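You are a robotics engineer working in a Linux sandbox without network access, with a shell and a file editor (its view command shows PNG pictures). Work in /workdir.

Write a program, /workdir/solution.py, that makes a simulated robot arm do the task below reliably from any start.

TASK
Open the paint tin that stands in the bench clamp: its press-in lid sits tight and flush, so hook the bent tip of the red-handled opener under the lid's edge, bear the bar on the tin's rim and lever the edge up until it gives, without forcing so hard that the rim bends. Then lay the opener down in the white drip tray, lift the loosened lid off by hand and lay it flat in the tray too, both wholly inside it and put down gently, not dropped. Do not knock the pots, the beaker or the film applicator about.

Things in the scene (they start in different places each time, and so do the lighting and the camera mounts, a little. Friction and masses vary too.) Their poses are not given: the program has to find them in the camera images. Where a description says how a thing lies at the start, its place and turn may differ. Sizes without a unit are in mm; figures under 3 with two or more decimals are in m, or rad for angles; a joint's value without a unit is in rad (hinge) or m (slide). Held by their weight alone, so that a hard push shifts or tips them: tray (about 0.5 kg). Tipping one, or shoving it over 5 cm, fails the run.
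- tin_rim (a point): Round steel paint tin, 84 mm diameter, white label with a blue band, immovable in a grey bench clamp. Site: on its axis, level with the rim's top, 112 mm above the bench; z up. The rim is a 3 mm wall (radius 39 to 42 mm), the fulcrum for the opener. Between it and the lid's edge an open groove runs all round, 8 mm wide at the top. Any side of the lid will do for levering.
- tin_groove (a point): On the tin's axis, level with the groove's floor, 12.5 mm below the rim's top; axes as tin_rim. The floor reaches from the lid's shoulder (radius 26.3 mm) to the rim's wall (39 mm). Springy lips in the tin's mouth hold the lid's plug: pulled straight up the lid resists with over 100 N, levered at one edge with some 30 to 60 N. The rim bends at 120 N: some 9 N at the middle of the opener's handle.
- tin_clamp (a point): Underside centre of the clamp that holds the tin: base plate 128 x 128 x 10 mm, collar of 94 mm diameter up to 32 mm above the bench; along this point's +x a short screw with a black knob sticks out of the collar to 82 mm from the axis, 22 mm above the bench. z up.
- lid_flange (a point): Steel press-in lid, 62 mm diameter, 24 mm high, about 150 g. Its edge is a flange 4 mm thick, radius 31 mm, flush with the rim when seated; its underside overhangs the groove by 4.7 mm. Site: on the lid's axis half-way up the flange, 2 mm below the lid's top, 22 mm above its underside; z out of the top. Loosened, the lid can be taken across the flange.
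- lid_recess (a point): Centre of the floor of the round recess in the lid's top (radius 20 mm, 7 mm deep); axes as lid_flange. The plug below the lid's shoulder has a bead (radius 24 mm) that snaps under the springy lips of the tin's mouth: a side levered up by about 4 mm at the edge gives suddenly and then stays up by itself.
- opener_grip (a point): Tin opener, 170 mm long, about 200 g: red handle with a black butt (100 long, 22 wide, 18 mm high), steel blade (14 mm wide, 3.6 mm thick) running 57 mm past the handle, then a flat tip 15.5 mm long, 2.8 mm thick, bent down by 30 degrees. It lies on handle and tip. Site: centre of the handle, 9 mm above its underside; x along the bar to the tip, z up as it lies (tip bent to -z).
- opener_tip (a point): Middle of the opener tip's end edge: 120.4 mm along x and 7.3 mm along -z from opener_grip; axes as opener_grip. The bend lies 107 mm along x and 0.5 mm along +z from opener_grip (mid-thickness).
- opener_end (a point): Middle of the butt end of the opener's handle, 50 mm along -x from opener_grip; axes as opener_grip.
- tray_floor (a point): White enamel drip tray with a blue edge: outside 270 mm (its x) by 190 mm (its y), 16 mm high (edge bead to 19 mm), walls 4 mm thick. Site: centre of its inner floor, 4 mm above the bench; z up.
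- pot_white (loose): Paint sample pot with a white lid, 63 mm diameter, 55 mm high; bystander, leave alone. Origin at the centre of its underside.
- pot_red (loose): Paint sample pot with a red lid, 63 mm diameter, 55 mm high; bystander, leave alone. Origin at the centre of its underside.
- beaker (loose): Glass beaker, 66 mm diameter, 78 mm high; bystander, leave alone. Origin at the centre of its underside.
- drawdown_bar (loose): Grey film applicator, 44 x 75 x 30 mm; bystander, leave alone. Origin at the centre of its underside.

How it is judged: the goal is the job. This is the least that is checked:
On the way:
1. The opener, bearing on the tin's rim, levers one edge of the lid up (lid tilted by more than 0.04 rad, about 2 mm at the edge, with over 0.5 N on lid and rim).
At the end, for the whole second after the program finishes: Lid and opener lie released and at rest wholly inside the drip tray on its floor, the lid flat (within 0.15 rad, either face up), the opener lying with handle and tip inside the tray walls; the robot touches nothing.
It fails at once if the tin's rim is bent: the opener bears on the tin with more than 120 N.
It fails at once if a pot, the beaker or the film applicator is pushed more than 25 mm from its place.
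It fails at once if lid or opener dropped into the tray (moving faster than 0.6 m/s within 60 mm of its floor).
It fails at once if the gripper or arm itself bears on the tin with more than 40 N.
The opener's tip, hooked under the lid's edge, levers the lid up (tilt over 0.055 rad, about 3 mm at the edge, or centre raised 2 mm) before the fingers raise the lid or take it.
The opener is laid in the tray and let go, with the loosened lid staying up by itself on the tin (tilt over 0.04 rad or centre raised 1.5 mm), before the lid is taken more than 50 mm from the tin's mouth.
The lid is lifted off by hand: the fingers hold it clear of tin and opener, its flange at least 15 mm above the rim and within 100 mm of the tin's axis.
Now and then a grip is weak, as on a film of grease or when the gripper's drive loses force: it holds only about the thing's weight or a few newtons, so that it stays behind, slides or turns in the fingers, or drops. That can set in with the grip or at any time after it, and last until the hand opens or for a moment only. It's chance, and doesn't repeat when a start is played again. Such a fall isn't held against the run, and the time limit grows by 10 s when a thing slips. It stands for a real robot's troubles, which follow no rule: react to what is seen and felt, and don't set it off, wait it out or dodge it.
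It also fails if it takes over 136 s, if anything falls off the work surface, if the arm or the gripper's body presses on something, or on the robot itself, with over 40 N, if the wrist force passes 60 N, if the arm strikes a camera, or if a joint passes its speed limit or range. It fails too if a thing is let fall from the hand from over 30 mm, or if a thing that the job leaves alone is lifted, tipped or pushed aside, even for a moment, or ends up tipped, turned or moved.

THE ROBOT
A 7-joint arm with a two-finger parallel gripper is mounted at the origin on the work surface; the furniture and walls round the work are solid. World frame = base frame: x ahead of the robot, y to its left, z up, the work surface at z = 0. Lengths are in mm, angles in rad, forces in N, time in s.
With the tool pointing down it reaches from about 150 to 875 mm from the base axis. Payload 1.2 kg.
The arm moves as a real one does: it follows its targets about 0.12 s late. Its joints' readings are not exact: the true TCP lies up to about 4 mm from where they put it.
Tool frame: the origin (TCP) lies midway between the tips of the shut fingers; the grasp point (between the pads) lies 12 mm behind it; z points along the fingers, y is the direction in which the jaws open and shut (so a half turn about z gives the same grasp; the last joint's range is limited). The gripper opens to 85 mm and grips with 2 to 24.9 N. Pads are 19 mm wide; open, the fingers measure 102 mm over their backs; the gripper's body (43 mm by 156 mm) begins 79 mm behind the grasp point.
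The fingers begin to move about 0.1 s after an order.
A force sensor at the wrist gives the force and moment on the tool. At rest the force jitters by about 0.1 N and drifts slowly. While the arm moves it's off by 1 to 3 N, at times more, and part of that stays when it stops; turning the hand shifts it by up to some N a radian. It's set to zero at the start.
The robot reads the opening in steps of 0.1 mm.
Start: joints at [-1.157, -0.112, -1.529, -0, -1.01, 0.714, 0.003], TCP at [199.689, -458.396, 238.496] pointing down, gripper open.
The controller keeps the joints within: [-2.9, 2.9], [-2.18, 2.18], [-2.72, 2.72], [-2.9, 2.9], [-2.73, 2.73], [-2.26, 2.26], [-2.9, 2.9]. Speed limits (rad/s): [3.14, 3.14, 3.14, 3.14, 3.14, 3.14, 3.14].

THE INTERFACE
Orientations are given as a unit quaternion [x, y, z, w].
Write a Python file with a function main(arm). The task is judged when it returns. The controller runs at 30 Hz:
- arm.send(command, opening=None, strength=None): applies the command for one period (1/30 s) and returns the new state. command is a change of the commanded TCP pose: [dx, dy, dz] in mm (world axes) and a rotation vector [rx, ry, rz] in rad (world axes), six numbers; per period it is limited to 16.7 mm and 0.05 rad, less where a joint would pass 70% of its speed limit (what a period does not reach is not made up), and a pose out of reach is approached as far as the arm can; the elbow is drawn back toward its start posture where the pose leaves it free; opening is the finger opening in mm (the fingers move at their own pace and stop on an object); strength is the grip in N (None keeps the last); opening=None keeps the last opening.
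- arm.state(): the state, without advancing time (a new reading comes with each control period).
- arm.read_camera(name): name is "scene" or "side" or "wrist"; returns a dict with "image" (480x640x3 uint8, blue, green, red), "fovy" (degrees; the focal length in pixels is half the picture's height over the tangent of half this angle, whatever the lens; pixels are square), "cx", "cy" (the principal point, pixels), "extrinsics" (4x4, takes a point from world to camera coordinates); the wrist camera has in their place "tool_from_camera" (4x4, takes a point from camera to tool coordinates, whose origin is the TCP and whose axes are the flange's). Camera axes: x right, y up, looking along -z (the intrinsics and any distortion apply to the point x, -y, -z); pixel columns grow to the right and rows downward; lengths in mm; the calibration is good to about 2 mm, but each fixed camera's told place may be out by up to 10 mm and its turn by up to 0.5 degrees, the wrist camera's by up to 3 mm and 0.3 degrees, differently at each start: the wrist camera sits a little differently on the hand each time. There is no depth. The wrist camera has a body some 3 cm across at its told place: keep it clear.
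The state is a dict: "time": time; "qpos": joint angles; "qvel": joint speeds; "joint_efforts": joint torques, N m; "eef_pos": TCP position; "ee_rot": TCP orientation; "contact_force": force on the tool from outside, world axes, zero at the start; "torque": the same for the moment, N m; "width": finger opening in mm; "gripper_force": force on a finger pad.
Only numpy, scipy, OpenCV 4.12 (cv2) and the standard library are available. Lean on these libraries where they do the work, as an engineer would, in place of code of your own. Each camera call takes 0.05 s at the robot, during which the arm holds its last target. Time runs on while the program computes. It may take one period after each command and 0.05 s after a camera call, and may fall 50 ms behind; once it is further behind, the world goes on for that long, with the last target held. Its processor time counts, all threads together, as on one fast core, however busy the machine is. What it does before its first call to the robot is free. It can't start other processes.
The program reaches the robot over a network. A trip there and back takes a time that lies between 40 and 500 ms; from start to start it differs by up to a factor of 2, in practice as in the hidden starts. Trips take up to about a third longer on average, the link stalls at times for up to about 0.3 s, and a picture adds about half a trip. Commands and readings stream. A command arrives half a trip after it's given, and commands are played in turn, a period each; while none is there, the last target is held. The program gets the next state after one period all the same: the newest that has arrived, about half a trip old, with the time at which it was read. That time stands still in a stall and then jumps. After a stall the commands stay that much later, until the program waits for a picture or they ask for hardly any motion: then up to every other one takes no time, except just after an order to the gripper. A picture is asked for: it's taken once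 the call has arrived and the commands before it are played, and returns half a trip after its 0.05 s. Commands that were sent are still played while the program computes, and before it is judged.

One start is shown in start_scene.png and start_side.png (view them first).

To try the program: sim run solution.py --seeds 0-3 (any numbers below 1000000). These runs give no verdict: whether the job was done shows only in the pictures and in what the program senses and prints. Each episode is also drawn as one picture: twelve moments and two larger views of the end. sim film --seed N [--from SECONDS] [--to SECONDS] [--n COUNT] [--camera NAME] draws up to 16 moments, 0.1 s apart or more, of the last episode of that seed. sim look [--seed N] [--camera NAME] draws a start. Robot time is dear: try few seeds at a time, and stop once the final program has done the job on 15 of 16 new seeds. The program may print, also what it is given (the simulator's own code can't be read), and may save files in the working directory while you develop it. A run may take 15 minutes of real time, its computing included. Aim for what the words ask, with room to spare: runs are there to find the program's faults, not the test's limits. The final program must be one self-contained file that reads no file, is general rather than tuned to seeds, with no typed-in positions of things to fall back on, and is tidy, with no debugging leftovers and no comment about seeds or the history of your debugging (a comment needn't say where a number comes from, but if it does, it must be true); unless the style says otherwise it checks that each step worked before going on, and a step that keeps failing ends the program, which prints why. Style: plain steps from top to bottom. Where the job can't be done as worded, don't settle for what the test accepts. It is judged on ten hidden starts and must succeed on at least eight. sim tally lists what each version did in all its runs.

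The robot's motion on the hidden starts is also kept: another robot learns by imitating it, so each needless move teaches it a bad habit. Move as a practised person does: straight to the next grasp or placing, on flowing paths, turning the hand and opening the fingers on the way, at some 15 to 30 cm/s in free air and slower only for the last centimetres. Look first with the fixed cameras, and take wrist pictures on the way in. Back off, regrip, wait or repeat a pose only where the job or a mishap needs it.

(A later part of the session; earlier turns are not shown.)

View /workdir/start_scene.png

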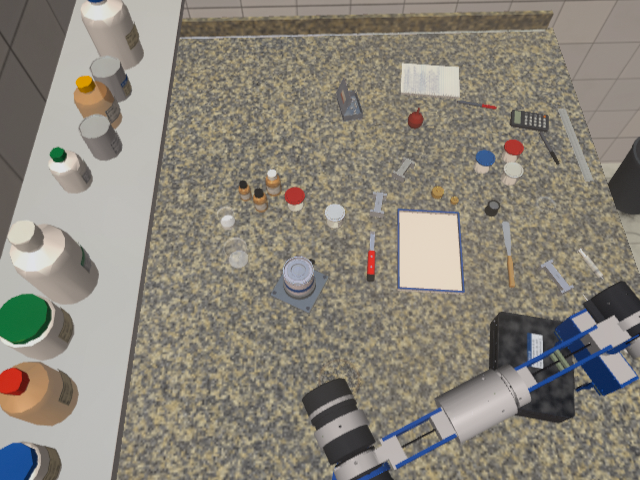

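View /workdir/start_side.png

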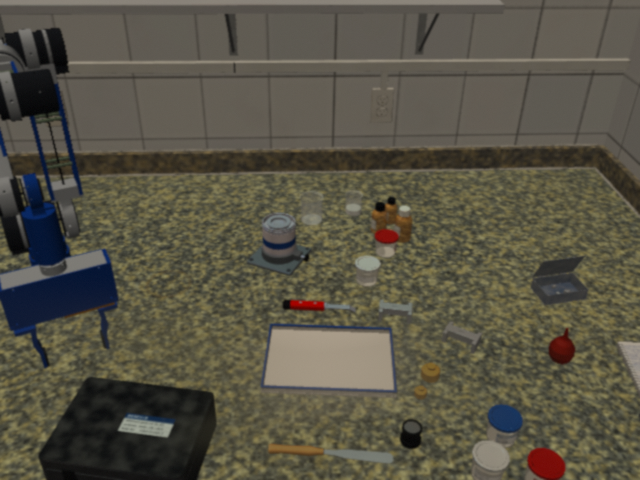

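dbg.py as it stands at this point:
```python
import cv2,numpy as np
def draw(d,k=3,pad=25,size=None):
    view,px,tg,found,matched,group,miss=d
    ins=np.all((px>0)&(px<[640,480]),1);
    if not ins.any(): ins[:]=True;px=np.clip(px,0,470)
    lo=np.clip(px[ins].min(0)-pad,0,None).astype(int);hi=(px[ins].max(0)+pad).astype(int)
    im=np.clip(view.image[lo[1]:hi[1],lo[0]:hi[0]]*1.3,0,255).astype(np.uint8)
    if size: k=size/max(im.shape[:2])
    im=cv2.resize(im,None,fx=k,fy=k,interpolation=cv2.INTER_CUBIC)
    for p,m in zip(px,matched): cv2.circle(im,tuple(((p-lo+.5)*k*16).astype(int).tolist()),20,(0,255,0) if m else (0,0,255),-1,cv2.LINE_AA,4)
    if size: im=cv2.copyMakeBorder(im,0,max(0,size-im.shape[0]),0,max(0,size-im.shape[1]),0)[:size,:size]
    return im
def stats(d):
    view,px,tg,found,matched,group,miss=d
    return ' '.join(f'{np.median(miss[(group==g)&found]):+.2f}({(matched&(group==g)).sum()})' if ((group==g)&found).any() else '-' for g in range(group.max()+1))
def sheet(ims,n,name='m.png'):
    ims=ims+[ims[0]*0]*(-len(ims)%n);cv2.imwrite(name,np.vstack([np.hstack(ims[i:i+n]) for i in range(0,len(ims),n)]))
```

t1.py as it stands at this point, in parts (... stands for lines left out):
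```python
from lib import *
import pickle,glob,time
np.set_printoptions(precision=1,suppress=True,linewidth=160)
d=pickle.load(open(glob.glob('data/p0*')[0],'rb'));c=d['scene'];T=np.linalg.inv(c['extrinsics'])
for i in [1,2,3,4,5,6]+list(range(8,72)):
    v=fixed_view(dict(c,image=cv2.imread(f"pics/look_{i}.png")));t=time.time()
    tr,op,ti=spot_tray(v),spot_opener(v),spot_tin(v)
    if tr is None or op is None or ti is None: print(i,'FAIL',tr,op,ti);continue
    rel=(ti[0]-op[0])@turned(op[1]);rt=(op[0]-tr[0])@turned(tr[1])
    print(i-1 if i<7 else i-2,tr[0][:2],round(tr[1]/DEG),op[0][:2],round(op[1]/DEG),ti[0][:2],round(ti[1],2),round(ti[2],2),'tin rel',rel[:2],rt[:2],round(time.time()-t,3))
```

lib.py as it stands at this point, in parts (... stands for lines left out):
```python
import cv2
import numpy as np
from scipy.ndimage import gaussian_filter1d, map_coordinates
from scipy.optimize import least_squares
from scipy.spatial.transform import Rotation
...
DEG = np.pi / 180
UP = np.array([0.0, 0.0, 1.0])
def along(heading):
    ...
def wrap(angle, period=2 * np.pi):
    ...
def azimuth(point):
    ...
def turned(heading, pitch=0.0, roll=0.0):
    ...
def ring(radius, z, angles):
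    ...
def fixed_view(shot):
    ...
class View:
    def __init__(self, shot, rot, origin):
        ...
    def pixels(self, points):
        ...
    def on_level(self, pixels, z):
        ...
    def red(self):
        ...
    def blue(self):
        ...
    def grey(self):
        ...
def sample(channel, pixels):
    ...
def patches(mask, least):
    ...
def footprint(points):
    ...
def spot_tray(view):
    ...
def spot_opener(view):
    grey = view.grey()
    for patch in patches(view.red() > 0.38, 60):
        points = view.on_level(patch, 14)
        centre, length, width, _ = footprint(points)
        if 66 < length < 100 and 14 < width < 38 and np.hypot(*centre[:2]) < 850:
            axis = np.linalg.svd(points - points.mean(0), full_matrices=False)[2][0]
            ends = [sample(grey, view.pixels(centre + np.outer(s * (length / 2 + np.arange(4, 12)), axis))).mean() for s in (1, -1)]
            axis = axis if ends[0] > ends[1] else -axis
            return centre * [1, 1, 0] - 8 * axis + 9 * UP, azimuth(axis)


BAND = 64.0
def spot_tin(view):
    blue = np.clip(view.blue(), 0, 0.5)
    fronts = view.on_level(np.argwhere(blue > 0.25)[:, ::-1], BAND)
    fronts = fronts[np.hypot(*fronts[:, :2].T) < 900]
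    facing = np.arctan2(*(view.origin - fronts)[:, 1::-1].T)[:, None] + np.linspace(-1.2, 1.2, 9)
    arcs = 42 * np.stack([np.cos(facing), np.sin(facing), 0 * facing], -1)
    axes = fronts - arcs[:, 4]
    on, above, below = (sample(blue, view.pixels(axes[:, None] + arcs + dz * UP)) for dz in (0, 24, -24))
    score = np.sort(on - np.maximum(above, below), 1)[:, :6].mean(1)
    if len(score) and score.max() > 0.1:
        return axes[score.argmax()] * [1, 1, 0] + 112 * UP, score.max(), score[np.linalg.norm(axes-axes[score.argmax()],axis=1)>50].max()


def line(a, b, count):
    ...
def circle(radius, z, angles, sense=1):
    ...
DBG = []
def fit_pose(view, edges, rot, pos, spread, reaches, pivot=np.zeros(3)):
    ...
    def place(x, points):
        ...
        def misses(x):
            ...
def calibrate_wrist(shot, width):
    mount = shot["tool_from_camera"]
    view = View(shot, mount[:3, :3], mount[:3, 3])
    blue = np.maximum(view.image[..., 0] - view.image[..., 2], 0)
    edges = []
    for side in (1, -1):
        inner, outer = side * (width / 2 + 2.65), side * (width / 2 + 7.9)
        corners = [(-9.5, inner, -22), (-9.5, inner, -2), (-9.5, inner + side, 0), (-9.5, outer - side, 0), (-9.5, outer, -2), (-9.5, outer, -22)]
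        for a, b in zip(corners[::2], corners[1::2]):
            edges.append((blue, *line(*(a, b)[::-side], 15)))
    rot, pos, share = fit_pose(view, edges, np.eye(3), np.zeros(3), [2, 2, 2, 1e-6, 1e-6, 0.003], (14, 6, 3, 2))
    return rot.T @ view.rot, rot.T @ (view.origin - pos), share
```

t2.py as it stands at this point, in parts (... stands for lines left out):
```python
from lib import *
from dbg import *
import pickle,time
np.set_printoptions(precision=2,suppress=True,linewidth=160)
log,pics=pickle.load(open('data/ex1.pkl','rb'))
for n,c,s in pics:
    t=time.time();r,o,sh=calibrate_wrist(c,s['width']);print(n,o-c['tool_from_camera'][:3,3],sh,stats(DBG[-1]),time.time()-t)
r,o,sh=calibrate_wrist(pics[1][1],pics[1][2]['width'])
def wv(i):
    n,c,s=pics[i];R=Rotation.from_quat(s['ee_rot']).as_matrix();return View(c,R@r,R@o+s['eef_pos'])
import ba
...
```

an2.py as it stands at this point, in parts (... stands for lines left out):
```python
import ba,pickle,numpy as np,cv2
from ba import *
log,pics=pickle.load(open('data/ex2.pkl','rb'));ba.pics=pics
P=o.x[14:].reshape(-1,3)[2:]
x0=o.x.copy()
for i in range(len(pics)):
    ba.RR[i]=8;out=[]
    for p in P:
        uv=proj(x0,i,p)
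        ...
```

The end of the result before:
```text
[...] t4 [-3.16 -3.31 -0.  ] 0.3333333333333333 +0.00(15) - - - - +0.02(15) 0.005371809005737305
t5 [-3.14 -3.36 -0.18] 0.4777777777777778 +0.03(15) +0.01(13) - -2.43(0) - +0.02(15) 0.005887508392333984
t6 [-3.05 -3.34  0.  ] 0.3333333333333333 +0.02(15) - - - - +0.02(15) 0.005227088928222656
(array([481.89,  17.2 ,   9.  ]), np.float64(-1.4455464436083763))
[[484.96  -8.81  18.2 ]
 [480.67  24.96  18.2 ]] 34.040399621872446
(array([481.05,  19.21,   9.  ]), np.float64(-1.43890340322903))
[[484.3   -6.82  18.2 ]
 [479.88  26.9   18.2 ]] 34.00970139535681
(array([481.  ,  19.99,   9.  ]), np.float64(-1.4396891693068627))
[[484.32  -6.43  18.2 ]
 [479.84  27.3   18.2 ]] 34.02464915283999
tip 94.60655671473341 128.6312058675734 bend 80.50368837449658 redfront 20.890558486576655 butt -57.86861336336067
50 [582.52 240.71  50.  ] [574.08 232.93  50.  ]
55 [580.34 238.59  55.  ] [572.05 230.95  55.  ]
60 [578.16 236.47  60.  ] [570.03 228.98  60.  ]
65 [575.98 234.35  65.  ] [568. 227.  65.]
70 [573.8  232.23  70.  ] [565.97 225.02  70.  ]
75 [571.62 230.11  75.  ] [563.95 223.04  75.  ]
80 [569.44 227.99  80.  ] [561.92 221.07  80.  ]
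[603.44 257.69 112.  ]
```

```bash
cd /workdir; sed -i 's/\[::-side\]/[::side]/; s/BAND = 64.0/BAND = 66.0/' lib.py; python3 t2.py | head -22;  python3 -c "
import cv2,numpy as np
from lib import *
ims=[cv2.imread(f'pics/look_{i}.png')[200:320,200:340] for i in (33,39,63,24)]
cv2.imwrite('m.png',cv2.resize(np.hstack(ims),None,fx=3.5,fy=3.5,interpolation=cv2.INTER_NEAREST))"
```

View /workdir/m.png

```text
o150 [-3.23  1.67  1.46] 1.0 +0.22(15) -0.10(15) +0.14(15) +0.24(15) +0.07(15) +0.31(15) 0.006993293762207031
o70 [-3.14  1.84  1.59] 1.0 +0.12(15) -0.08(15) +0.05(15) +0.20(15) +0.03(15) +0.29(15) 0.005495309829711914
o30 [-3.13  1.85  1.53] 1.0 +0.11(15) -0.06(15) +0.10(15) +0.18(15) +0.03(15) +0.16(15) 0.005279064178466797
t1 [-1.69  1.48  4.38] 0.9555555555555556 -0.11(15) -0.06(15) +0.50(11) -0.10(15) -0.03(15) +0.17(15) 0.005238771438598633
t2 [-3.02  1.78  1.83] 1.0 +0.23(15) -0.08(15) +0.16(15) +0.06(15) +0.05(15) +0.03(15) 0.005324602127075195
t3 [-3.17  1.64  1.38] 1.0 +0.09(15) -0.10(15) +0.11(15) +0.14(15) +0.08(15) +0.13(15) 0.005406618118286133
t4 [-3.29  1.63  1.35] 1.0 +0.19(15) -0.12(15) +0.14(15) +0.28(15) +0.11(15) +0.23(15) 0.005680084228515625
t5 [-3.21  1.76  1.31] 1.0 +0.14(15) -0.06(15) +0.21(15) +0.21(15) +0.13(15) +0.23(15) 0.005230426788330078
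t6 [-3.13  1.71  1.29] 1.0 +0.18(15) -0.08(15) +0.15(15) +0.17(15) +0.07(15) +0.31(15) 0.005403757095336914
(array([487.25,  17.33,   9.  ]), np.float64(-1.4467734883631294))
[[490.28  -8.59  18.2 ]
 [486.04  25.02  18.2 ]] 33.87830185561246
(array([486.45,  19.17,   9.  ]), np.float64(-1.4401368001346104))
[[489.65  -6.75  18.2 ]
 [485.3   26.76  18.2 ]] 33.791067561723146
(array([486.43,  19.8 ,   9.  ]), np.float64(-1.440927569498372))
[[489.7   -6.48  18.2 ]
 [485.3   26.99  18.2 ]] 33.7590994270514
tip 93.92563072827718 127.68473015532858 bend 79.89898670057543 redfront 20.72875646237642 butt -57.4173977344809
50 [579.2  244.79  50.  ] [570.78 237.05  50.  ]
55 [577.02 242.67  55.  ] [568.75 235.08  55.  ]
60 [574.84 240.55  60.  ] [566.73 233.1   60.  ]
```

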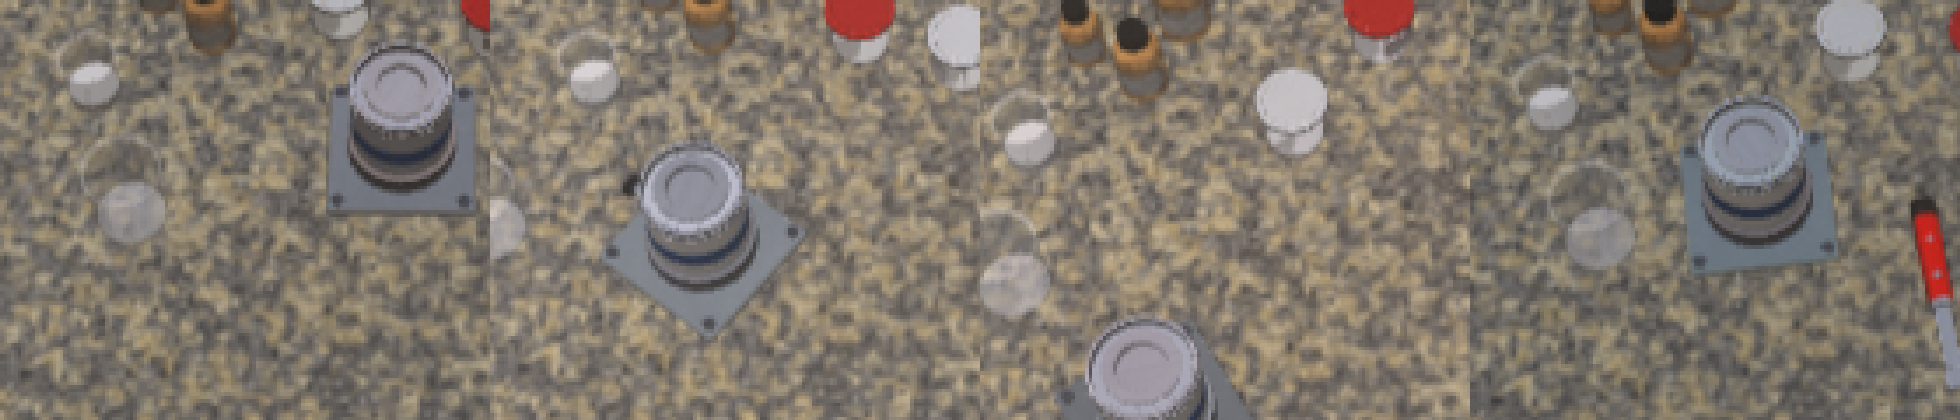

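```bash
cd /workdir; python3 - <<'E'
s=open('lib.py').read()
s=s.replace("np.argwhere(blue > 0.25)[:, ::-1], BAND)","np.argwhere(blue > 0.13)[:, ::-1], BAND)")
s=s.replace('''    if len(score) and score.max() > 0.1:''','''    grey = view.grey()
    score *= sample(grey, view.pixels(axes + (112 - BAND) * UP)) > 1.3 * sample(grey, view.pixels(fronts))
    if len(score) and score.max() > 0.06:''')
s=s.replace("2.65), side * (width / 2 + 7.9)","2.7), side * (width / 2 + 7.85)")
s+='''

RIVETS = (26.6, -7.4)
def fit_opener(view, rot, pos, spread, pivot=np.zeros(3), reach=10):
    green = view.image[..., 1]
    red = view.image[..., 2] - green
    handle = [(green, *(lambda p, t: (p + [x, 0, 0], t))(*circle(3, 9.2, np.arange(16) * np.pi / 8))) for x in RIVETS]
    handle += [(red, *line((-25, -11, 3), (40, -11, 3), 12)), (red, *line((40, 11, 3), (-25, 11, 3), 12))]
    rough = fit_pose(view, handle, rot, pos, spread, (reach, 5, 3), pivot)

    def like(point):
        u, v = np.clip(view.pixels(rough[0] @ point + rough[1]).round().astype(int), 3, [636, 476])
        return -np.linalg.norm(view.image - np.median(view.image[v - 2:v + 3, u - 2:u + 3], axis=(0, 1)), axis=2)

    blade, tip = like([85, 0, 2.3]), like([113, 0, -1.4])
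    steel = [(blade, *line((62, -7, 2.3), (104, -7, 2.3), 16)), (blade, *line((104, 7, 2.3), (62, 7, 2.3), 16)),
             (tip, *line((121.1, -6, -6.1), (121.1, 6, -6.1), 20))]
    return fit_pose(view, handle + steel, *rough[:2], spread, (5, 3, 2), pivot)


def groove_edges(view, centre):
    """Borders of the groove's bright floor as far as they are seen from this view."""
    grey, eye = view.grey(), view.origin - centre
    borders = [(39, -12.5, 1), (38.9, -1.5, 1), (30.8, -0.3, -1), (30.8, -4, -1)]
    edges = []
    for radius, z, sense in borders:
        points, tangents = circle(radius, z, np.arange(120) * 3 * DEG, sense)
        seen = np.ones(len(points), bool)
        for other_radius, other_z, other_sense in borders:
            crossing = eye + (points - eye) * (other_z - eye[2]) / (z - eye[2])
            margin = other_sense * (other_radius - np.hypot(*crossing[:, :2].T))
            seen &= margin > (-1e-6 if other_sense == sense else 1.5)
        edges.append((grey, points[seen], tangents[seen]))
    return edges


def search_tin(view, centre, span):
    edges = groove_edges(view, centre)
    points, tangents = (np.vstack([e[k] for e in edges])[::2] for k in (1, 2))
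    inward = np.cross(UP, tangents)
    grid = np.arange(-span, span + 0.1, 1.5)
    places = centre + np.stack(np.meshgrid(grid, grid, [0]), -1).reshape(-1, 1, 3)
    bright, dark = (sample(edges[0][0], view.pixels(places + points + s * inward)) for s in (1.5, -1.5))
    return places[np.clip(bright - dark, -20, 20).sum(1).argmax(), 0]


def fit_tin(view, centre, spread):
    return fit_pose(view, groove_edges(view, centre), np.eye(3), centre, [*spread, 0.003, 0.003, 1e-6], (6, 3, 2))[1:]
'''
open('lib.py','w').write(s)
E
python3 t1.py | awk '/FAIL/{print;next}{n=split($0,a,"]"); print $1, a[4]}' | cut -c1-14 | paste -sd' '
cat > t2.py <<'E'
from lib import *
from dbg import *
import pickle,time
np.set_printoptions(precision=2,suppress=True,linewidth=160)
pics=pickle.load(open('data/ex1.pkl','rb'))[1]+pickle.load(open('data/ex2.pkl','rb'))[1]
r,o,sh=calibrate_wrist(pics[1][1],pics[1][2]['width'])
def wv(i):
    n,c,s=pics[i];R=Rotation.from_quat(s['ee_rot']).as_matrix();return View(c,R@r,R@o+s['eef_pos'])
ims=[]
for i in (0,1,2):
    t=time.time();v=wv(i);p,h=spot_opener(v)
    R,p,sh=fit_opener(v,turned(h),p,[5,5,4,.005,.005,.05]);print(p,Rotation.from_matrix(R).as_euler('ZYX',degrees=True),sh,stats(DBG[-1]),time.time()-t);ims.append(draw(DBG[-1],size=480))
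for i in (3,4,5,6,7,8,16,23,24,25,26):
    t=time.time();v=wv(i);c=search_tin(v,np.array([590,250,112.]),27);c2,sh=fit_tin(v,c,[3,3,4]);print(c,c2,sh,stats(DBG[-1]),time.time()-t);ims.append(draw(DBG[-1],size=480))
sheet(ims,4)
E
python3 t2.py
```

View /workdir/m.png

```text
0  0.25 0.01 t 1  0.38 0.03 t 2  0.31 0.02 t 3  0.3 0.01 ti 4  0.23 0.0 ti 5  0.33 0.05 t 6  0.19 0.01 t 7  0.25 0.01 t 8  0.2 0.02 ti 9  0.31 0.04 t 10  0.23 0.02  11  0.35 0.0 t 12  0.29 0.01  13  0.34 0.0 t 14  0.19 0.0 t 15  0.31 0.03  16  0.29 0.02  17  0.32 0.01  18  0.18 0.01  19  0.3 0.03 t 20  0.34 0.02  21  0.32 0.05  22  0.16 0.02  23  0.23 0.01  24  0.33 0.02  25  0.34 0.04  26  0.35 0.01  27  0.28 0.02  28  0.17 0.02  29  0.33 0.02  30  0.3 0.02 t 31  0.18 0.02  32  0.36 0.01  33  0.27 0.02  34  0.21 0.02  35  0.36 0.03  36  0.37 0.03  37  0.17 0.04  38  0.41 0.01  39  0.21 0.02  40  0.3 0.01 t 41  0.3 0.0 ti 42  0.3 0.02 t 43  0.24 0.03  44  0.35 0.03  45  0.32 0.03  46  0.18 0.03  47  0.24 0.0 t 48  0.23 0.01  49  0.23 0.02  50  0.25 0.01  51  0.21 0.0 t 52  0.34 0.01  53  0.27 0.02  54  0.37 0.03  55  0.16 0.04  56  0.35 0.03  57  0.36 0.04  58  0.33 0.01  59  0.34 0.02  60  0.18 0.01  61  0.12 0.0 t 62  0.33 0.0 t 63  0.34 0.0 t 64  0.37 0.01  65  0.21 0.01  66  0.26 0.0 t 67  0.3 0.03 t 68  0.19 0.03  69  0.22 0.02 
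[486.94  17.3    6.57] [-82.84  -0.11   0.04] 0.9814814814814815 +0.18(16) +0.17(16) -0.72(12) -0.26(12) -0.47(16) -0.64(14) +0.01(20) 0.0308835506439209
[486.17  19.42   6.89] [-82.56  -0.11   0.07] 0.9814814814814815 +0.18(16) +0.16(16) -0.67(12) -0.27(12) -0.66(15) -0.76(15) +0.02(20) 0.026598215103149414
[486.18  19.83   7.63] [-82.48  -0.11   0.07] 0.9166666666666666 +0.15(16) +0.17(16) -0.80(12) -0.30(12) -0.89(13) -1.08(10) +0.10(20) 0.0273745059967041
[602.  263.5 112. ] [603.09 264.6  111.4 ] 1.0 +0.11(42) -0.04(48) +0.27(41) -0.03(53) 0.02956700325012207
[600.5 262.  112. ] [602.   261.16 112.7 ] 1.0 +0.14(36) - +0.31(30) 0.035097360610961914
[600.5 262.  112. ] [601.14 262.96 111.66] 0.6756756756756757 +0.43(20) +1.02(21) +0.04(20) +0.77(39) 0.02237558364868164
[602. 262. 112.] [602.32 261.   109.66] 1.0 +0.25(77) -0.09(39) +0.34(76) -0.00(45) 0.032958984375
[600.5 265.  112. ] [600.56 263.17 109.45] 1.0 +0.28(58) -0.04(39) +0.52(58) -0.00(45) 0.025730609893798828
[600.5 263.5 112. ] [600.86 265.04 111.44] 1.0 +0.25(64) -0.04(46) +0.32(67) -0.01(51) 0.03308296203613281
[600.5 263.5 112. ] [600.86 263.08 109.61] 1.0 +0.22(88) -0.10(30) +0.37(84) +0.08(38) 0.0335695743560791
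[600.5 262.  112. ] [602.2  262.2  110.58] 0.9938650306748467 +0.15(31) -0.12(48) +0.23(28) -0.10(55) 0.024976491928100586
[603.5 266.5 112. ] [599.31 264.23 108.78] 0.8620689655172413 +0.04(24) -0.15(47) +0.31(19) -0.36(35) 0.02200174331665039
[600.5 263.5 112. ] [601.08 263.69 109.46] 1.0 +0.16(105) -0.08(15) +0.29(94) +0.07(26) 0.03434395790100098
[600.5 262.  112. ] [600.81 261.85 109.74] 1.0 +0.16(120) - +0.32(100) +0.05(20) 0.033321380615234375
```

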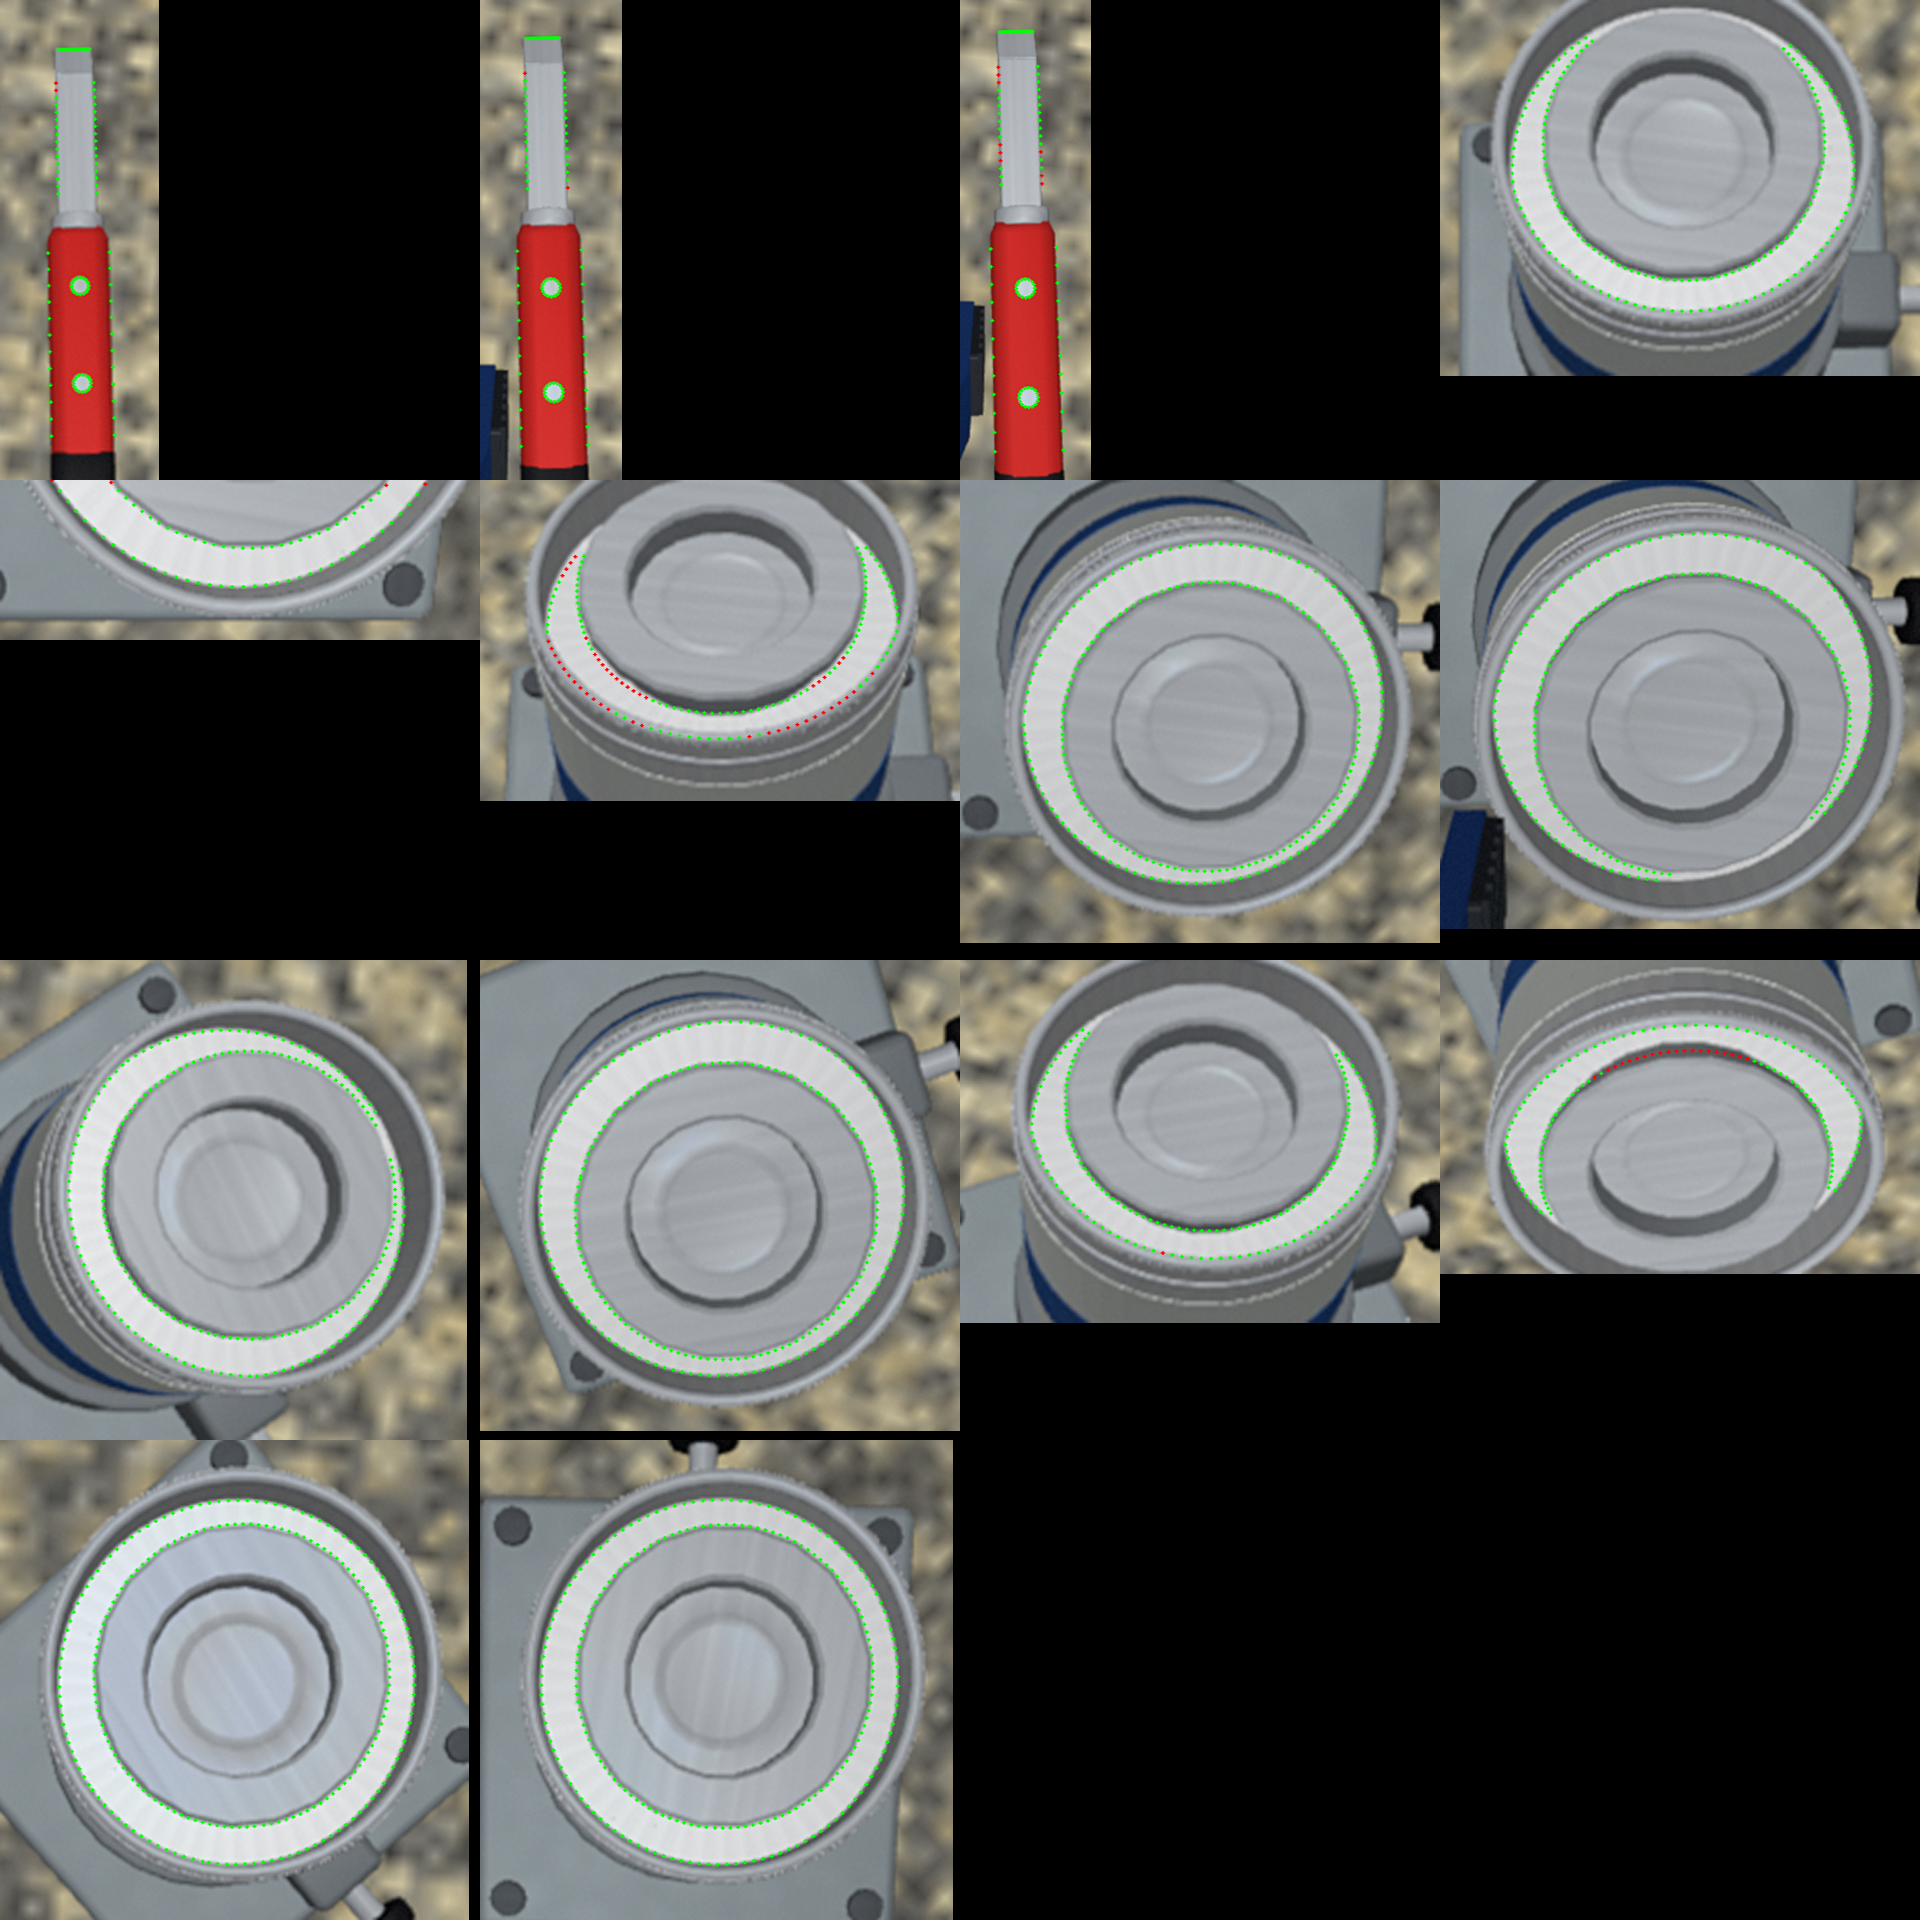

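```bash
cd /workdir; python3 - <<'E'
s=open('lib.py').read()
s=s.replace("borders = [(39, -12.5, 1), (38.9, -1.5, 1), (30.8, -0.3, -1), (30.8, -4, -1)]","borders = [(39.05, -12.5, 1), (38.9, -1.3, 1), (30.7, -0.3, -1), (30.8, -4, -1), (26.2, -12.5, -1)]")
s=s.replace("(62, -7, 2.3), (104, -7, 2.3)","(62, -6.7, 2.3), (104, -6.7, 2.3)").replace("(104, 7, 2.3), (62, 7, 2.3)","(104, 6.7, 2.3), (62, 6.7, 2.3)")
s=s.replace("(-25, -11, 3), (40, -11, 3)","(-25, -10.8, 3), (40, -10.8, 3)").replace("(40, 11, 3), (-25, 11, 3)","(40, 10.8, 3), (-25, 10.8, 3)").replace("circle(3, 9.2","circle(3.05, 9.2")
s=s.replace("return axes[score.argmax()] * [1, 1, 0] + 112 * UP, score.max(), score[np.linalg.norm(axes-axes[score.argmax()],axis=1)>50].max()","return axes[score.argmax()] * [1, 1, 0] + 112 * UP")
s+='''

def hand_rot(heading, lean):
    return turned(heading, np.pi - lean)


class Robot:
    def __init__(self, arm):
        self.arm = arm
        self.mount = None
        self.pose = None

    def measured_pose(self):
        state = self.arm.state()
        return state["eef_pos"], Rotation.from_quat(state["ee_rot"]).as_matrix()

    def sync(self):
        pos, self.rot = self.measured_pose()
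        heading = azimuth(pos) + wrap(azimuth(self.rot[:, 1]) - np.pi / 2 - azimuth(pos))
        self.pose = np.array([*pos, heading, np.arcsin(-self.rot[2, 0])])

    def step(self, pose, opening=None):
        rot = hand_rot(*pose[3:])
        turn = Rotation.from_matrix(rot @ self.rot.T).as_rotvec()
        state = self.arm.send([*(pose[:3] - self.pose[:3]), *turn], opening=opening, strength=24.9)
        self.pose, self.rot = pose, rot
        return state

    def hold(self, seconds, opening=None):
        return [self.step(self.pose, opening) for _ in range(round(seconds * 30))]

    def glide(self, *legs, opening=None, blend=0.5):
        poses, times = [self.pose], [0.0]
        for pose, speed, *rate in legs:
            change = pose - poses[-1]
            times.append(times[-1] + max(np.linalg.norm(change[:3]) / speed, np.linalg.norm(change[3:]) / (rate[0] if rate else 1.2), 1e-3))
            poses.append(pose)
        window = np.hanning(round(blend * 30) + 2)[1:-1]
        ticks = np.arange(2 - len(window), np.ceil(times[-1] * 30) + len(window)) / 30
        path = [np.convolve(np.interp(ticks, times, axis), window / window.sum(), "valid") for axis in np.transpose(poses)]
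        return [self.step(pose, opening) for pose in np.transpose(path)]

    def look(self, settle=0.3):
        self.hold(settle)
        shot = self.arm.read_camera("wrist")
        if self.mount is None:
            self.mount = calibrate_wrist(shot, self.arm.state()["width"])[:2]
        pos, rot = self.measured_pose()
        return View(shot, rot @ self.mount[0], rot @ self.mount[1] + pos)
'''
open('lib.py','w').write(s)
E
python3 t2.py
cat > wrap.py <<'E'

import pickle as _p, os as _os, traceback as _tb
_main = main
class _Arm:
    def __init__(s, a): s.a=a; s.log=[]; s.pics=[]; s.marks=[]
    def state(s): return s.a.state()
    def send(s, c, **k):
        r=s.a.send(c, **k); s.log.append((r, np.array(c), k.get('opening'))); return r
    def read_camera(s, n):
        r=s.a.read_camera(n); s.pics.append((n, r, s.a.state())); return r
def main(arm):
    np.set_printoptions(precision=2, suppress=True, linewidth=160)
    a=_Arm(arm)
    try: _main(a)
    except Exception: print(_tb.format_exc())
    k=0
    while True:
        try: f=open(f'/workdir/data/run{k}.pkl','xb'); break
        except FileExistsError: k+=1
    _p.dump((a.log,a.pics,[(d[0].image.astype(np.uint8),)+d[1:] for d in globals().get('DBG',[])]),f); f.close(); print('saved run',k)
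E
cat > ex3.py <<'E'

TIP_TOP = np.array([121.1, 0, -6.1])
def main(arm):
    view = fixed_view(arm.read_camera("scene"))
    tray, (grip, heading), tin = spot_tray(view), spot_opener(view), spot_tin(view)
    rb = Robot(arm); rb.sync()
    lean = 22 * DEG; gx = 20
    heading = azimuth(grip) + wrap(heading - azimuth(grip))
    rb.glide((np.r_[grip - 15 * along(heading) + 85 * UP, heading, lean], 280), opening=50)
    view = rb.look()
    g2, h2 = spot_opener(view)
    rot, pos, sh = fit_opener(view, turned(h2), g2, [5, 5, 4, .005, .005, .05])
    print('opener', pos, pos - grip, sh)
    tin = tin + (pos - grip)
    heading += wrap(azimuth(rot[:, 0]) - heading)
    tcp = pos + (gx + 8 * np.sin(lean)) * along(heading) + (-9 + 1.5 + 9.5 * np.sin(lean)) * UP
    rb.glide((np.r_[tcp + 20 * UP, heading, lean], 200), (np.r_[tcp, heading, lean], 70), opening=40)
    for s in rb.hold(1.5, 0)[::3]: print(round(s['time'], 2), s['width'], s['gripper_force'], s['contact_force'])
    hrot, hpos = rb.rot.T @ rot, rb.rot.T @ (pos - tcp)
    pivot = np.array([gx, 0, 2.])
    def measure(view, hrot, hpos):
        p, r = rb.measured_pose()
        R, P, sh = fit_opener(view, r @ hrot, r @ hpos + p, [2, 1, 1, .01, .03, .02], pivot)
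        R, P = r.T @ R, r.T @ (P - p)
        print('in hand', sh, 'tip moved', R @ TIP_TOP + P - hrot @ TIP_TOP - hpos, Rotation.from_matrix(hrot.T @ R).as_rotvec() / DEG, P - hpos, arm.state()['contact_force'], arm.state()['torque'])
        return R, P
    h = azimuth(tin)
    def at(tin, r, z, pitch):
        alpha = np.arctan2(hrot[2, 0], -hrot[0, 0])
        l = alpha - pitch
        return np.r_[tin - r * along(h) + z * UP - hand_rot(h, l) @ (hrot @ TIP_TOP + hpos), h, l]
    up = rb.pose.copy(); up[2] = 140
    rb.glide((up, 250), (at(tin, 45, 30, 0), 280))
    view = rb.look(.4)
    hrot, hpos = measure(view, hrot, hpos)
    tin1, sh = fit_tin(view, search_tin(view, tin, 21), [3, 3, 3]); print('tin', tin1, tin1 - tin, sh)
    rb.glide((at(tin1, 35, 6, 42 * DEG), 150, .9))
    view = rb.look(.4)
    hrot, hpos = measure(view, hrot, hpos)
    tin2, sh = fit_tin(view, tin1, [2, 2, 2]); print('tin', tin2, tin2 - tin1, sh)
    def hooked(pitch, r=None, depth=None):
        phi = pitch + 30 * DEG
        gap = max(0, 7.4 * np.sin(phi) - 4 * np.cos(phi) - 2.8) / 2
        t = 2.8 + gap
        if depth is None: depth = (38.4 - t * np.sin(phi) - r) / np.cos(phi)
        return at(tin2 + (tin1 - tin2) * (1 - pitch / (42 * DEG)), 38.4 - t * np.sin(phi) - depth * np.cos(phi), t * np.cos(phi) - depth * np.sin(phi), pitch)
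    def show(L):
        for s in L[::3]: print(round(s['time'], 2), round(-np.degrees(np.arcsin(-Rotation.from_quat(s['ee_rot']).as_matrix()[2, 0]) - lean), 1), s['contact_force'] @ turned(h), s['torque'] @ turned(h), s['width'], round(s['gripper_force'], 1))
    show(rb.glide((hooked(42 * DEG, depth=-4), 25), (hooked(42 * DEG, depth=8), 20), blend=.3))
    rb.look()
    show(rb.glide(*[(hooked(p * DEG, depth=d), 80, .3) for p, d in zip(np.linspace(40, 20, 6), np.linspace(8.5, 11.5, 6))], blend=.3))
    for a, b in [(20, 5), (5, -5), (-5, -12), (-12, -20)]:
        measure(rb.look(), hrot, hpos)
        show(rb.glide(*[(hooked(p * DEG, r=28), 80, .2) for p in np.linspace(a, b, 5)], blend=.3))
    measure(rb.look(), hrot, hpos)
    show(rb.glide(*[(hooked(p * DEG, r=28.5), 80, .5) for p in np.linspace(-20, 10, 7)], (hooked(15 * DEG, depth=2), 30), (at(tin1, 45, 15, 10 * DEG), 60), blend=.3))
    rb.look(); arm.read_camera('side')
E
cat lib.py ex3.py wrap.py > dev.py; sim run dev.py --seeds 0
```

```text
[487.01  17.42   7.  ] [-82.92  -0.04   0.06] 1.0 +0.11(16) +0.15(16) -0.34(12) -0.08(12) -0.08(16) -0.12(16) -0.02(20) 0.03452801704406738
[486.23  19.47   7.21] [-82.63  -0.02   0.1 ] 1.0 +0.08(16) +0.04(16) -0.16(12) +0.00(12) -0.13(16) -0.12(16) -0.02(20) 0.030067920684814453
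[486.25  19.85   7.81] [-82.56  -0.05   0.12] 1.0 +0.06(16) +0.05(16) -0.15(12) +0.09(12) -0.27(16) -0.25(16) +0.06(20) 0.031189918518066406
[602.  263.5 112. ] [603.   264.54 111.56] 1.0 +0.03(44) -0.03(48) +0.17(41) -0.01(55) 0.0336604118347168
[600.5 262.  112. ] [601.93 260.89 111.54] 1.0 +0.06(36) - +0.13(30) 0.039546966552734375
[600.5 263.5 112. ] [602.17 263.8  111.64] 0.9935064935064936 -0.13(24) -0.02(47) +0.18(19) -0.08(33) +0.03(30) 0.0263674259185791
[602. 262. 112.] [602.32 261.03 109.75] 1.0 +0.14(77) -0.08(40) +0.16(73) +0.00(49) 0.038449764251708984
[600.5 265.  112. ] [600.57 263.2  109.46] 1.0 +0.16(60) -0.01(39) +0.31(58) +0.04(47) 0.028613805770874023
[600.5 263.5 112. ] [600.8  265.   111.57] 1.0 +0.15(69) -0.03(46) +0.17(68) +0.03(54) 0.036792755126953125
[600.5 263.5 112. ] [600.87 263.08 109.65] 1.0 +0.10(86) -0.09(32) +0.18(78) +0.07(42) 0.03634333610534668
[600.5 262.  112. ] [602.06 262.17 110.86] 1.0 +0.03(30) -0.04(49) +0.19(26) -0.05(42) +0.04(19) 0.02785968780517578
[602.  266.5 112. ] [599.35 264.26 108.79] 1.0 -0.02(24) -0.01(47) +0.11(19) -0.03(33) -0.01(31) 0.02559375762939453
[600.5 263.5 112. ] [601.08 263.69 109.48] 1.0 +0.06(102) -0.08(17) +0.14(86) +0.05(35) 0.03881192207336426
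[600.5 262.  112. ] [600.81 261.84 109.73] 1.0 +0.06(120) - +0.10(89) +0.14(31) 0.03702831268310547
seed 0: ran (30.65 s, 0.07 s of it while the program computed)
  peaks (forces smoothed over 0.04 s; joint_speed as a share of its limit): {'wrist_N': 7.74, 'joint_speed': 0.47}
  printed:
    opener [486.85  17.94   7.54] [11.43 -0.12 -1.46] 1.0
    5.09 40.014 0.0 [ 0.14 -0.08 -1.54]
    5.23 40.014 0.0 [ 0.89 -0.79 -0.63]
    5.28 40.014 0.0 [ 0.73 -0.62 -0.95]
    5.37 40.014 0.0 [ 0.55 -0.16 -0.59]
    5.53 40.014 0.0 [ 0.51 -0.44 -0.79]
    5.66 39.102000000000004 0.0 [ 0.67 -0.24 -0.63]
    5.69 36.366 0.0 [ 0.36 -0.37 -0.5 ]
    5.79 24.852000000000004 0.0 [ 0.61 -0.57 -0.31]
    5.95 21.774 24.89809513092041 [ 0.53 -0.23  0.41]
    6.05 21.774 24.898317754268646 [ 0.49 -0.27  1.14]
    6.12 21.774 24.899287819862366 [ 0.66 -0.13  1.37]
    6.23 21.774 24.900571703910828 [ 0.76 -0.11  2.29]
    6.34 21.774 24.901227056980133 [ 1.13 -0.14  2.69]
    6.44 21.774 24.902910590171814 [1.09 0.03 3.61]
    6.56 21.774 24.90376442670822 [ 1.33 -0.34  3.53]
    in hand 0.8365384615384616 tip moved [ 0.77  1.23 -2.96] [ 0.82 -1.54  0.49] [2.1  0.13 0.04] [-1.9 -1.3 -2.7] [-0.17  0.4  -0.03]
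    tin [602.44 261.7  111.12] [-1.27  1.96  0.58] 0.9338842975206612
    in hand 0.7884615384615384 tip moved [-1.88  0.45 -3.08] [ 0.49 -1.41  0.13] [-0.74  0.18 -0.31] [-2.22 -1.01 -1.9 ] [ 0.1  -0.22 -0.02]
    tin [600.02 264.48 110.84] [-2.43  2.78 -0.28] 1.0
    12.62 43.1 [-2.36 -0.35 -1.73] [-0.01 -0.25 -0.01] 21.774 24.9
    12.72 43.1 [-2.46 -0.25 -2.08] [-0.   -0.25 -0.02] 21.774 24.9
    12.83 43.2 [-2.36 -0.34 -1.6 ] [-0.   -0.25 -0.02] 21.774 24.9
    12.93 43.2 [-2.46 -0.27 -1.81] [-0.01 -0.24 -0.02] 21.774 24.9
    13.02 43.2 [-2.1  -0.64 -1.74] [-0.02 -0.25 -0.01] 21.774 24.9
    13.1 43.2 [-2.22 -0.42 -1.99] [-0.   -0.24 -0.02] 21.774 24.9
    13.22 43.3 [-2.44 -0.55 -1.48] [-0.01 -0.25 -0.02] 21.774 24.9
    13.32 43.9 [-2.53 -0.83 -1.74] [-0.01 -0.24 -0.02] 21.774 24.9
    13.43 44.4 [-2.82  0.09 -1.38] [ 0.   -0.25 -0.02] 21.774 24.9
    13.53 44.6 [-2.36  0.12 -1.96] [ 0.   -0.26 -0.02] 21.774 24.9
    13.62 44.7 [-2.66 -0.38 -1.9 ] [-0.01 -0.24 -0.02] 21.774 24.9
    14.53 44.8 [-5.88 -0.42 -0.76] [-0.01  0.64 -0.01] 21.774 24.9
    14.65 44.8 [-6.43 -0.39 -1.02] [-0.01  0.69 -0.  ] 21.774 24.9
    14.82 44.8 [-6.65 -0.27 -0.85] [-0.01  0.78 -0.01] 21.774 24.9
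    14.9 44.7 [-6.96 -0.39 -1.06] [-0.01  0.76 -0.01] 21.774 24.9
    15.01 44.6 [-6.28 -0.22 -1.3 ] [-0.01  0.61 -0.01] 21.774 24.9
    15.11 44.6 [-6.06 -0.13 -0.74] [-0.01  0.67 -0.02] 21.774 24.9
    15.21 44.2 [-6.05 -0.42 -1.29] [-0.01  0.62 -0.01] 21.774 24.9
    15.31 43.1 [-6.08 -0.16 -1.8 ] [ 0.01  0.61 -0.  ] 21.774 24.9
    15.43 41.3 [-5.66 -0.41 -2.  ] [-0.01  0.64 -0.01] 21.774 24.9
    15.53 39.8 [-6.13 -0.51 -2.12] [-0.01  0.67 -0.01] 21.774 24.9
    15.63 38.2 [-5.68 -0.54 -1.99] [ 0.01  0.73 -0.  ] 21.774 24.9
    15.72 36.7 [-5.87 -0.47 -1.31] [ 0.01  0.81 -0.01] 21.774 24.9
    15.8 35.4 [-6.5   0.04 -1.3 ] [ 0.03  0.88 -0.  ] 21.774 24.9
    15.93 33.2 [-6.56 -0.1  -1.38] [ 0.03  0.97 -0.01] 21.774 24.9
    16.03 31.2 [-4.49 -0.69 -2.78] [-0.01  0.64 -0.01] 21.774 24.9
    16.12 29.6 [-5.01 -0.4  -3.14] [ 0.    0.66 -0.01] 21.774 24.9
    in hand 0.7115384615384616 tip moved [0.6  1.31 1.09] [0.35 1.54 0.52] [-0.66  0.09 -1.87] [-4.95 -2.18 -3.64] [-0.32  0.85  0.  ]
    17.02 22.7 [-5.68 -0.18 -3.61] [0.05 0.91 0.01] 21.774 24.9
    17.12 22.7 [-5.58 -0.25 -3.58] [0.05 0.91 0.01] 21.774 24.9
    17.25 22.7 [-5.9   0.17 -3.69] [0.05 0.93 0.01] 21.774 24.9
    17.36 22.7 [-5.75 -0.2  -3.88] [0.05 0.93 0.01] 21.774 24.9
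    17.48 22.7 [-5.5   0.16 -3.82] [0.06 0.93 0.01] 21.774 24.9
    17.57 22.6 [-5.61 -0.02 -4.21] [0.04 0.94 0.  ] 21.774 24.9
    17.66 22.4 [-5.78  0.13 -3.48] [ 0.01  0.91 -0.02] 21.774 24.9
    17.73 21.9 [-5.49  0.1  -3.5 ] [ 0.01  0.87 -0.01] 21.774 24.9
    17.88 20.5 [-4.86 -0.05 -3.54] [ 0.01  0.8  -0.01] 21.774 24.9
    17.98 19.5 [-4.94  0.15 -2.99] [ 0.01  0.78 -0.01] 21.774 24.9
    18.08 18.3 [-4.41 -0.15 -3.57] [ 0.01  0.76 -0.01] 21.774 24.9
    18.18 17.2 [-4.59 -0.39 -3.86] [ 0.02  0.76 -0.01] 21.774 24.9
    18.23 16.7 [-5.1  -0.73 -3.57] [ 0.01  0.77 -0.01] 21.774 24.9
    18.38 15.0 [-4.35 -0.03 -3.1 ] [ 0.03  0.78 -0.  ] 21.774 24.9
    18.46 14.1 [-4.61 -0.21 -3.56] [0.03 0.79 0.  ] 21.774 24.9
    18.56 12.9 [-4.97  0.1  -3.19] [0.03 0.81 0.  ] 21.774 24.9
    in hand 0.7788461538461539 tip moved [2.35 1.55 3.94] [0.34 3.29 0.61] [-0.44  0.05 -2.4 ] [-4.41 -2.08 -4.26] [-0.41  1.   -0.  ]
    19.55 7.7 [-5.02 -0.26 -4.72] [ 0.02  1.09 -0.  ] 21.774 24.9
    19.69 7.7 [-4.83 -0.32 -4.49] [ 0.01  1.1  -0.01] 21.774 24.9
    19.81 7.7 [-4.71 -0.27 -4.63] [ 0.01  1.12 -0.  ] 21.774 24.9
    19.88 7.7 [-5.2  -0.22 -4.51] [ 0.01  1.13 -0.  ] 21.774 24.9
    19.98 7.7 [-5.15 -0.37 -4.65] [ 0.01  1.14 -0.  ] 21.774 24.9
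    20.11 7.6 [-5.03 -0.56 -4.67] [ 0.01  1.2  -0.01] 21.774 24.9
    20.21 7.1 [-5.48 -0.14 -4.69] [-0.01  1.23 -0.01] 21.774 24.9
    20.24 6.8 [-5.57 -0.32 -4.73] [-0.    1.25 -0.01] 21.774 24.9
    20.32 6.1 [-5.15 -0.46 -4.78] [-0.01  1.26 -0.01] 21.774 24.9
    20.5 4.1 [-5.39 -0.38 -5.3 ] [0.02 1.31 0.01] 21.774 24.9
    20.57 3.2 [-5.1  -0.37 -5.2 ] [ 0.01  1.32 -0.  ] 21.774 24.9
    20.69 1.8 [-4.64 -0.43 -5.15] [0.02 1.3  0.  ] 21.774 24.9
    in hand 0.7788461538461539 tip moved [4.48 1.33 7.37] [0.19 5.23 0.52] [-0.11 -0.05 -2.65] [-4.31 -2.02 -5.52] [-0.53  1.25 -0.01]
    21.67 -2.4 [-4.63 -0.23 -5.52] [ 0.01  1.36 -0.  ] 21.774 24.9
    21.77 -2.4 [-4.48 -0.11 -5.4 ] [0.01 1.36 0.  ] 21.774 24.9
    21.9 -2.4 [-4.75 -0.09 -5.5 ] [0.01 1.36 0.  ] 21.774 24.9
    22.0 -2.4 [-4.81 -0.11 -5.29] [ 0.    1.35 -0.01] 21.774 24.9
    22.12 -2.4 [-4.77 -0.25 -5.42] [ 0.01  1.36 -0.01] 21.774 24.9
    22.15 -2.4 [-4.83  0.13 -5.51] [0.04 1.33 0.03] 21.774 24.9
    22.15 -2.4 [-4.83  0.13 -5.51] [0.04 1.33 0.03] 21.774 24.9
    22.35 -3.3 [-4.68  0.24 -5.51] [ 0.    1.36 -0.01] 21.774 24.9
    22.51 -4.2 [-4.55 -0.02 -5.22] [ 0.01  1.32 -0.  ] 21.774 24.9
    in hand 0.7692307692307693 tip moved [5.72 0.85 9.29] [0.15 6.22 0.28] [ 0.15 -0.08 -2.61] [-4.67 -1.81 -5.71] [-0.56  1.38  0.03]
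    23.55 -9.3 [-4.96 -0.03 -5.54] [0.04 1.49 0.03] 21.774 24.9
    23.68 -9.3 [-5.25 -0.15 -5.53] [0.04 1.51 0.04] 21.774 24.9
    23.77 -9.3 [-5.06  0.04 -5.61] [0.05 1.51 0.04] 21.774 24.9
    23.87 -9.3 [-5.25  0.25 -5.73] [0.04 1.52 0.04] 21.774 24.9
    23.97 -9.3 [-5.28  0.12 -5.7 ] [0.05 1.54 0.04] 21.774 24.9
    24.02 -9.3 [-5.21  0.14 -5.81] [0.04 1.56 0.04] 21.774 24.9
    24.06 -9.4 [-5.23 -0.1  -6.  ] [0.04 1.56 0.04] 21.774 24.9
    24.06 -9.4 [-5.23 -0.1  -6.  ] [0.04 1.56 0.04] 21.774 24.9
    24.37 -10.9 [-6.68  0.3  -5.  ] [0.06 1.66 0.08] 21.774 24.9
    24.48 -11.7 [-7.06  0.2  -5.3 ] [0.07 1.66 0.08] 21.774 24.9
    in hand 0.6153846153846154 tip moved [5.5  0.94 8.74] [0.27 5.97 0.3 ] [ 0.19 -0.04 -2.7 ] [-6.65 -2.75 -5.38] [-0.64  1.65  0.03]
    25.48 -17.3 [-6.97  0.18 -5.47] [0.08 1.76 0.03] 21.774 24.9
    25.57 -17.3 [-7.19  0.15 -5.22] [0.07 1.77 0.04] 21.774 24.9
    25.68 -17.3 [-7.12  0.21 -5.59] [0.06 1.77 0.03] 21.774 24.9
    25.78 -17.3 [-6.91  0.14 -5.3 ] [0.07 1.76 0.03] 21.774 24.9
    25.78 -17.3 [-6.91  0.14 -5.3 ] [0.07 1.76 0.03] 21.774 24.9
    25.98 -17.3 [-6.56  0.15 -4.98] [0.05 1.63 0.03] 21.774 24.9
    26.05 -16.8 [-5.35 -0.03 -5.12] [0.07 1.44 0.04] 21.774 24.9
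    26.15 -16.0 [-4.03 -0.22 -6.36] [0.09 1.53 0.06] 21.774 24.9
    26.28 -14.7 [-2.51  0.4  -6.56] [0.06 1.26 0.03] 21.774 24.9
    26.31 -14.1 [-2.43 -0.18 -6.85] [0.07 1.27 0.04] 21.774 24.9
    26.41 -11.7 [-2.51 -0.38 -6.45] [0.09 1.24 0.05] 21.774 24.9
    26.52 -8.6 [-1.95  0.68 -6.47] [0.06 1.1  0.05] 21.774 24.9
    26.68 -4.2 [-2.24  0.16 -6.08] [-0.    0.99 -0.03] 21.774 24.9
    26.77 -1.6 [-2.81 -0.42 -6.4 ] [-0.02  0.94 -0.04] 21.774 24.9
    26.88 1.2 [-3.42 -0.14 -4.63] [-0.03  0.93 -0.03] 21.774 24.9
    26.92 2.4 [-3.81 -0.06 -4.85] [-0.01  0.9  -0.04] 21.774 24.9
    26.92 2.4 [-3.81 -0.06 -4.85] [-0.01  0.9  -0.04] 21.774 24.9
    27.18 9.4 [-4.03 -0.35 -3.94] [-0.01  0.79 -0.02] 21.774 24.9
    27.27 11.4 [-3.43 -0.59 -4.37] [-0.01  0.72 -0.02] 21.774 24.9
    27.36 12.6 [-3.31 -0.3  -3.66] [-0.03  0.51 -0.05] 21.774 24.9
    27.46 13.7 [-2.64 -0.32 -2.55] [-0.01  0.25 -0.03] 21.774 24.9
    saved run 0
seed 0 drawn, picture: /workdir/pics/film_4_0.png
1 run
```

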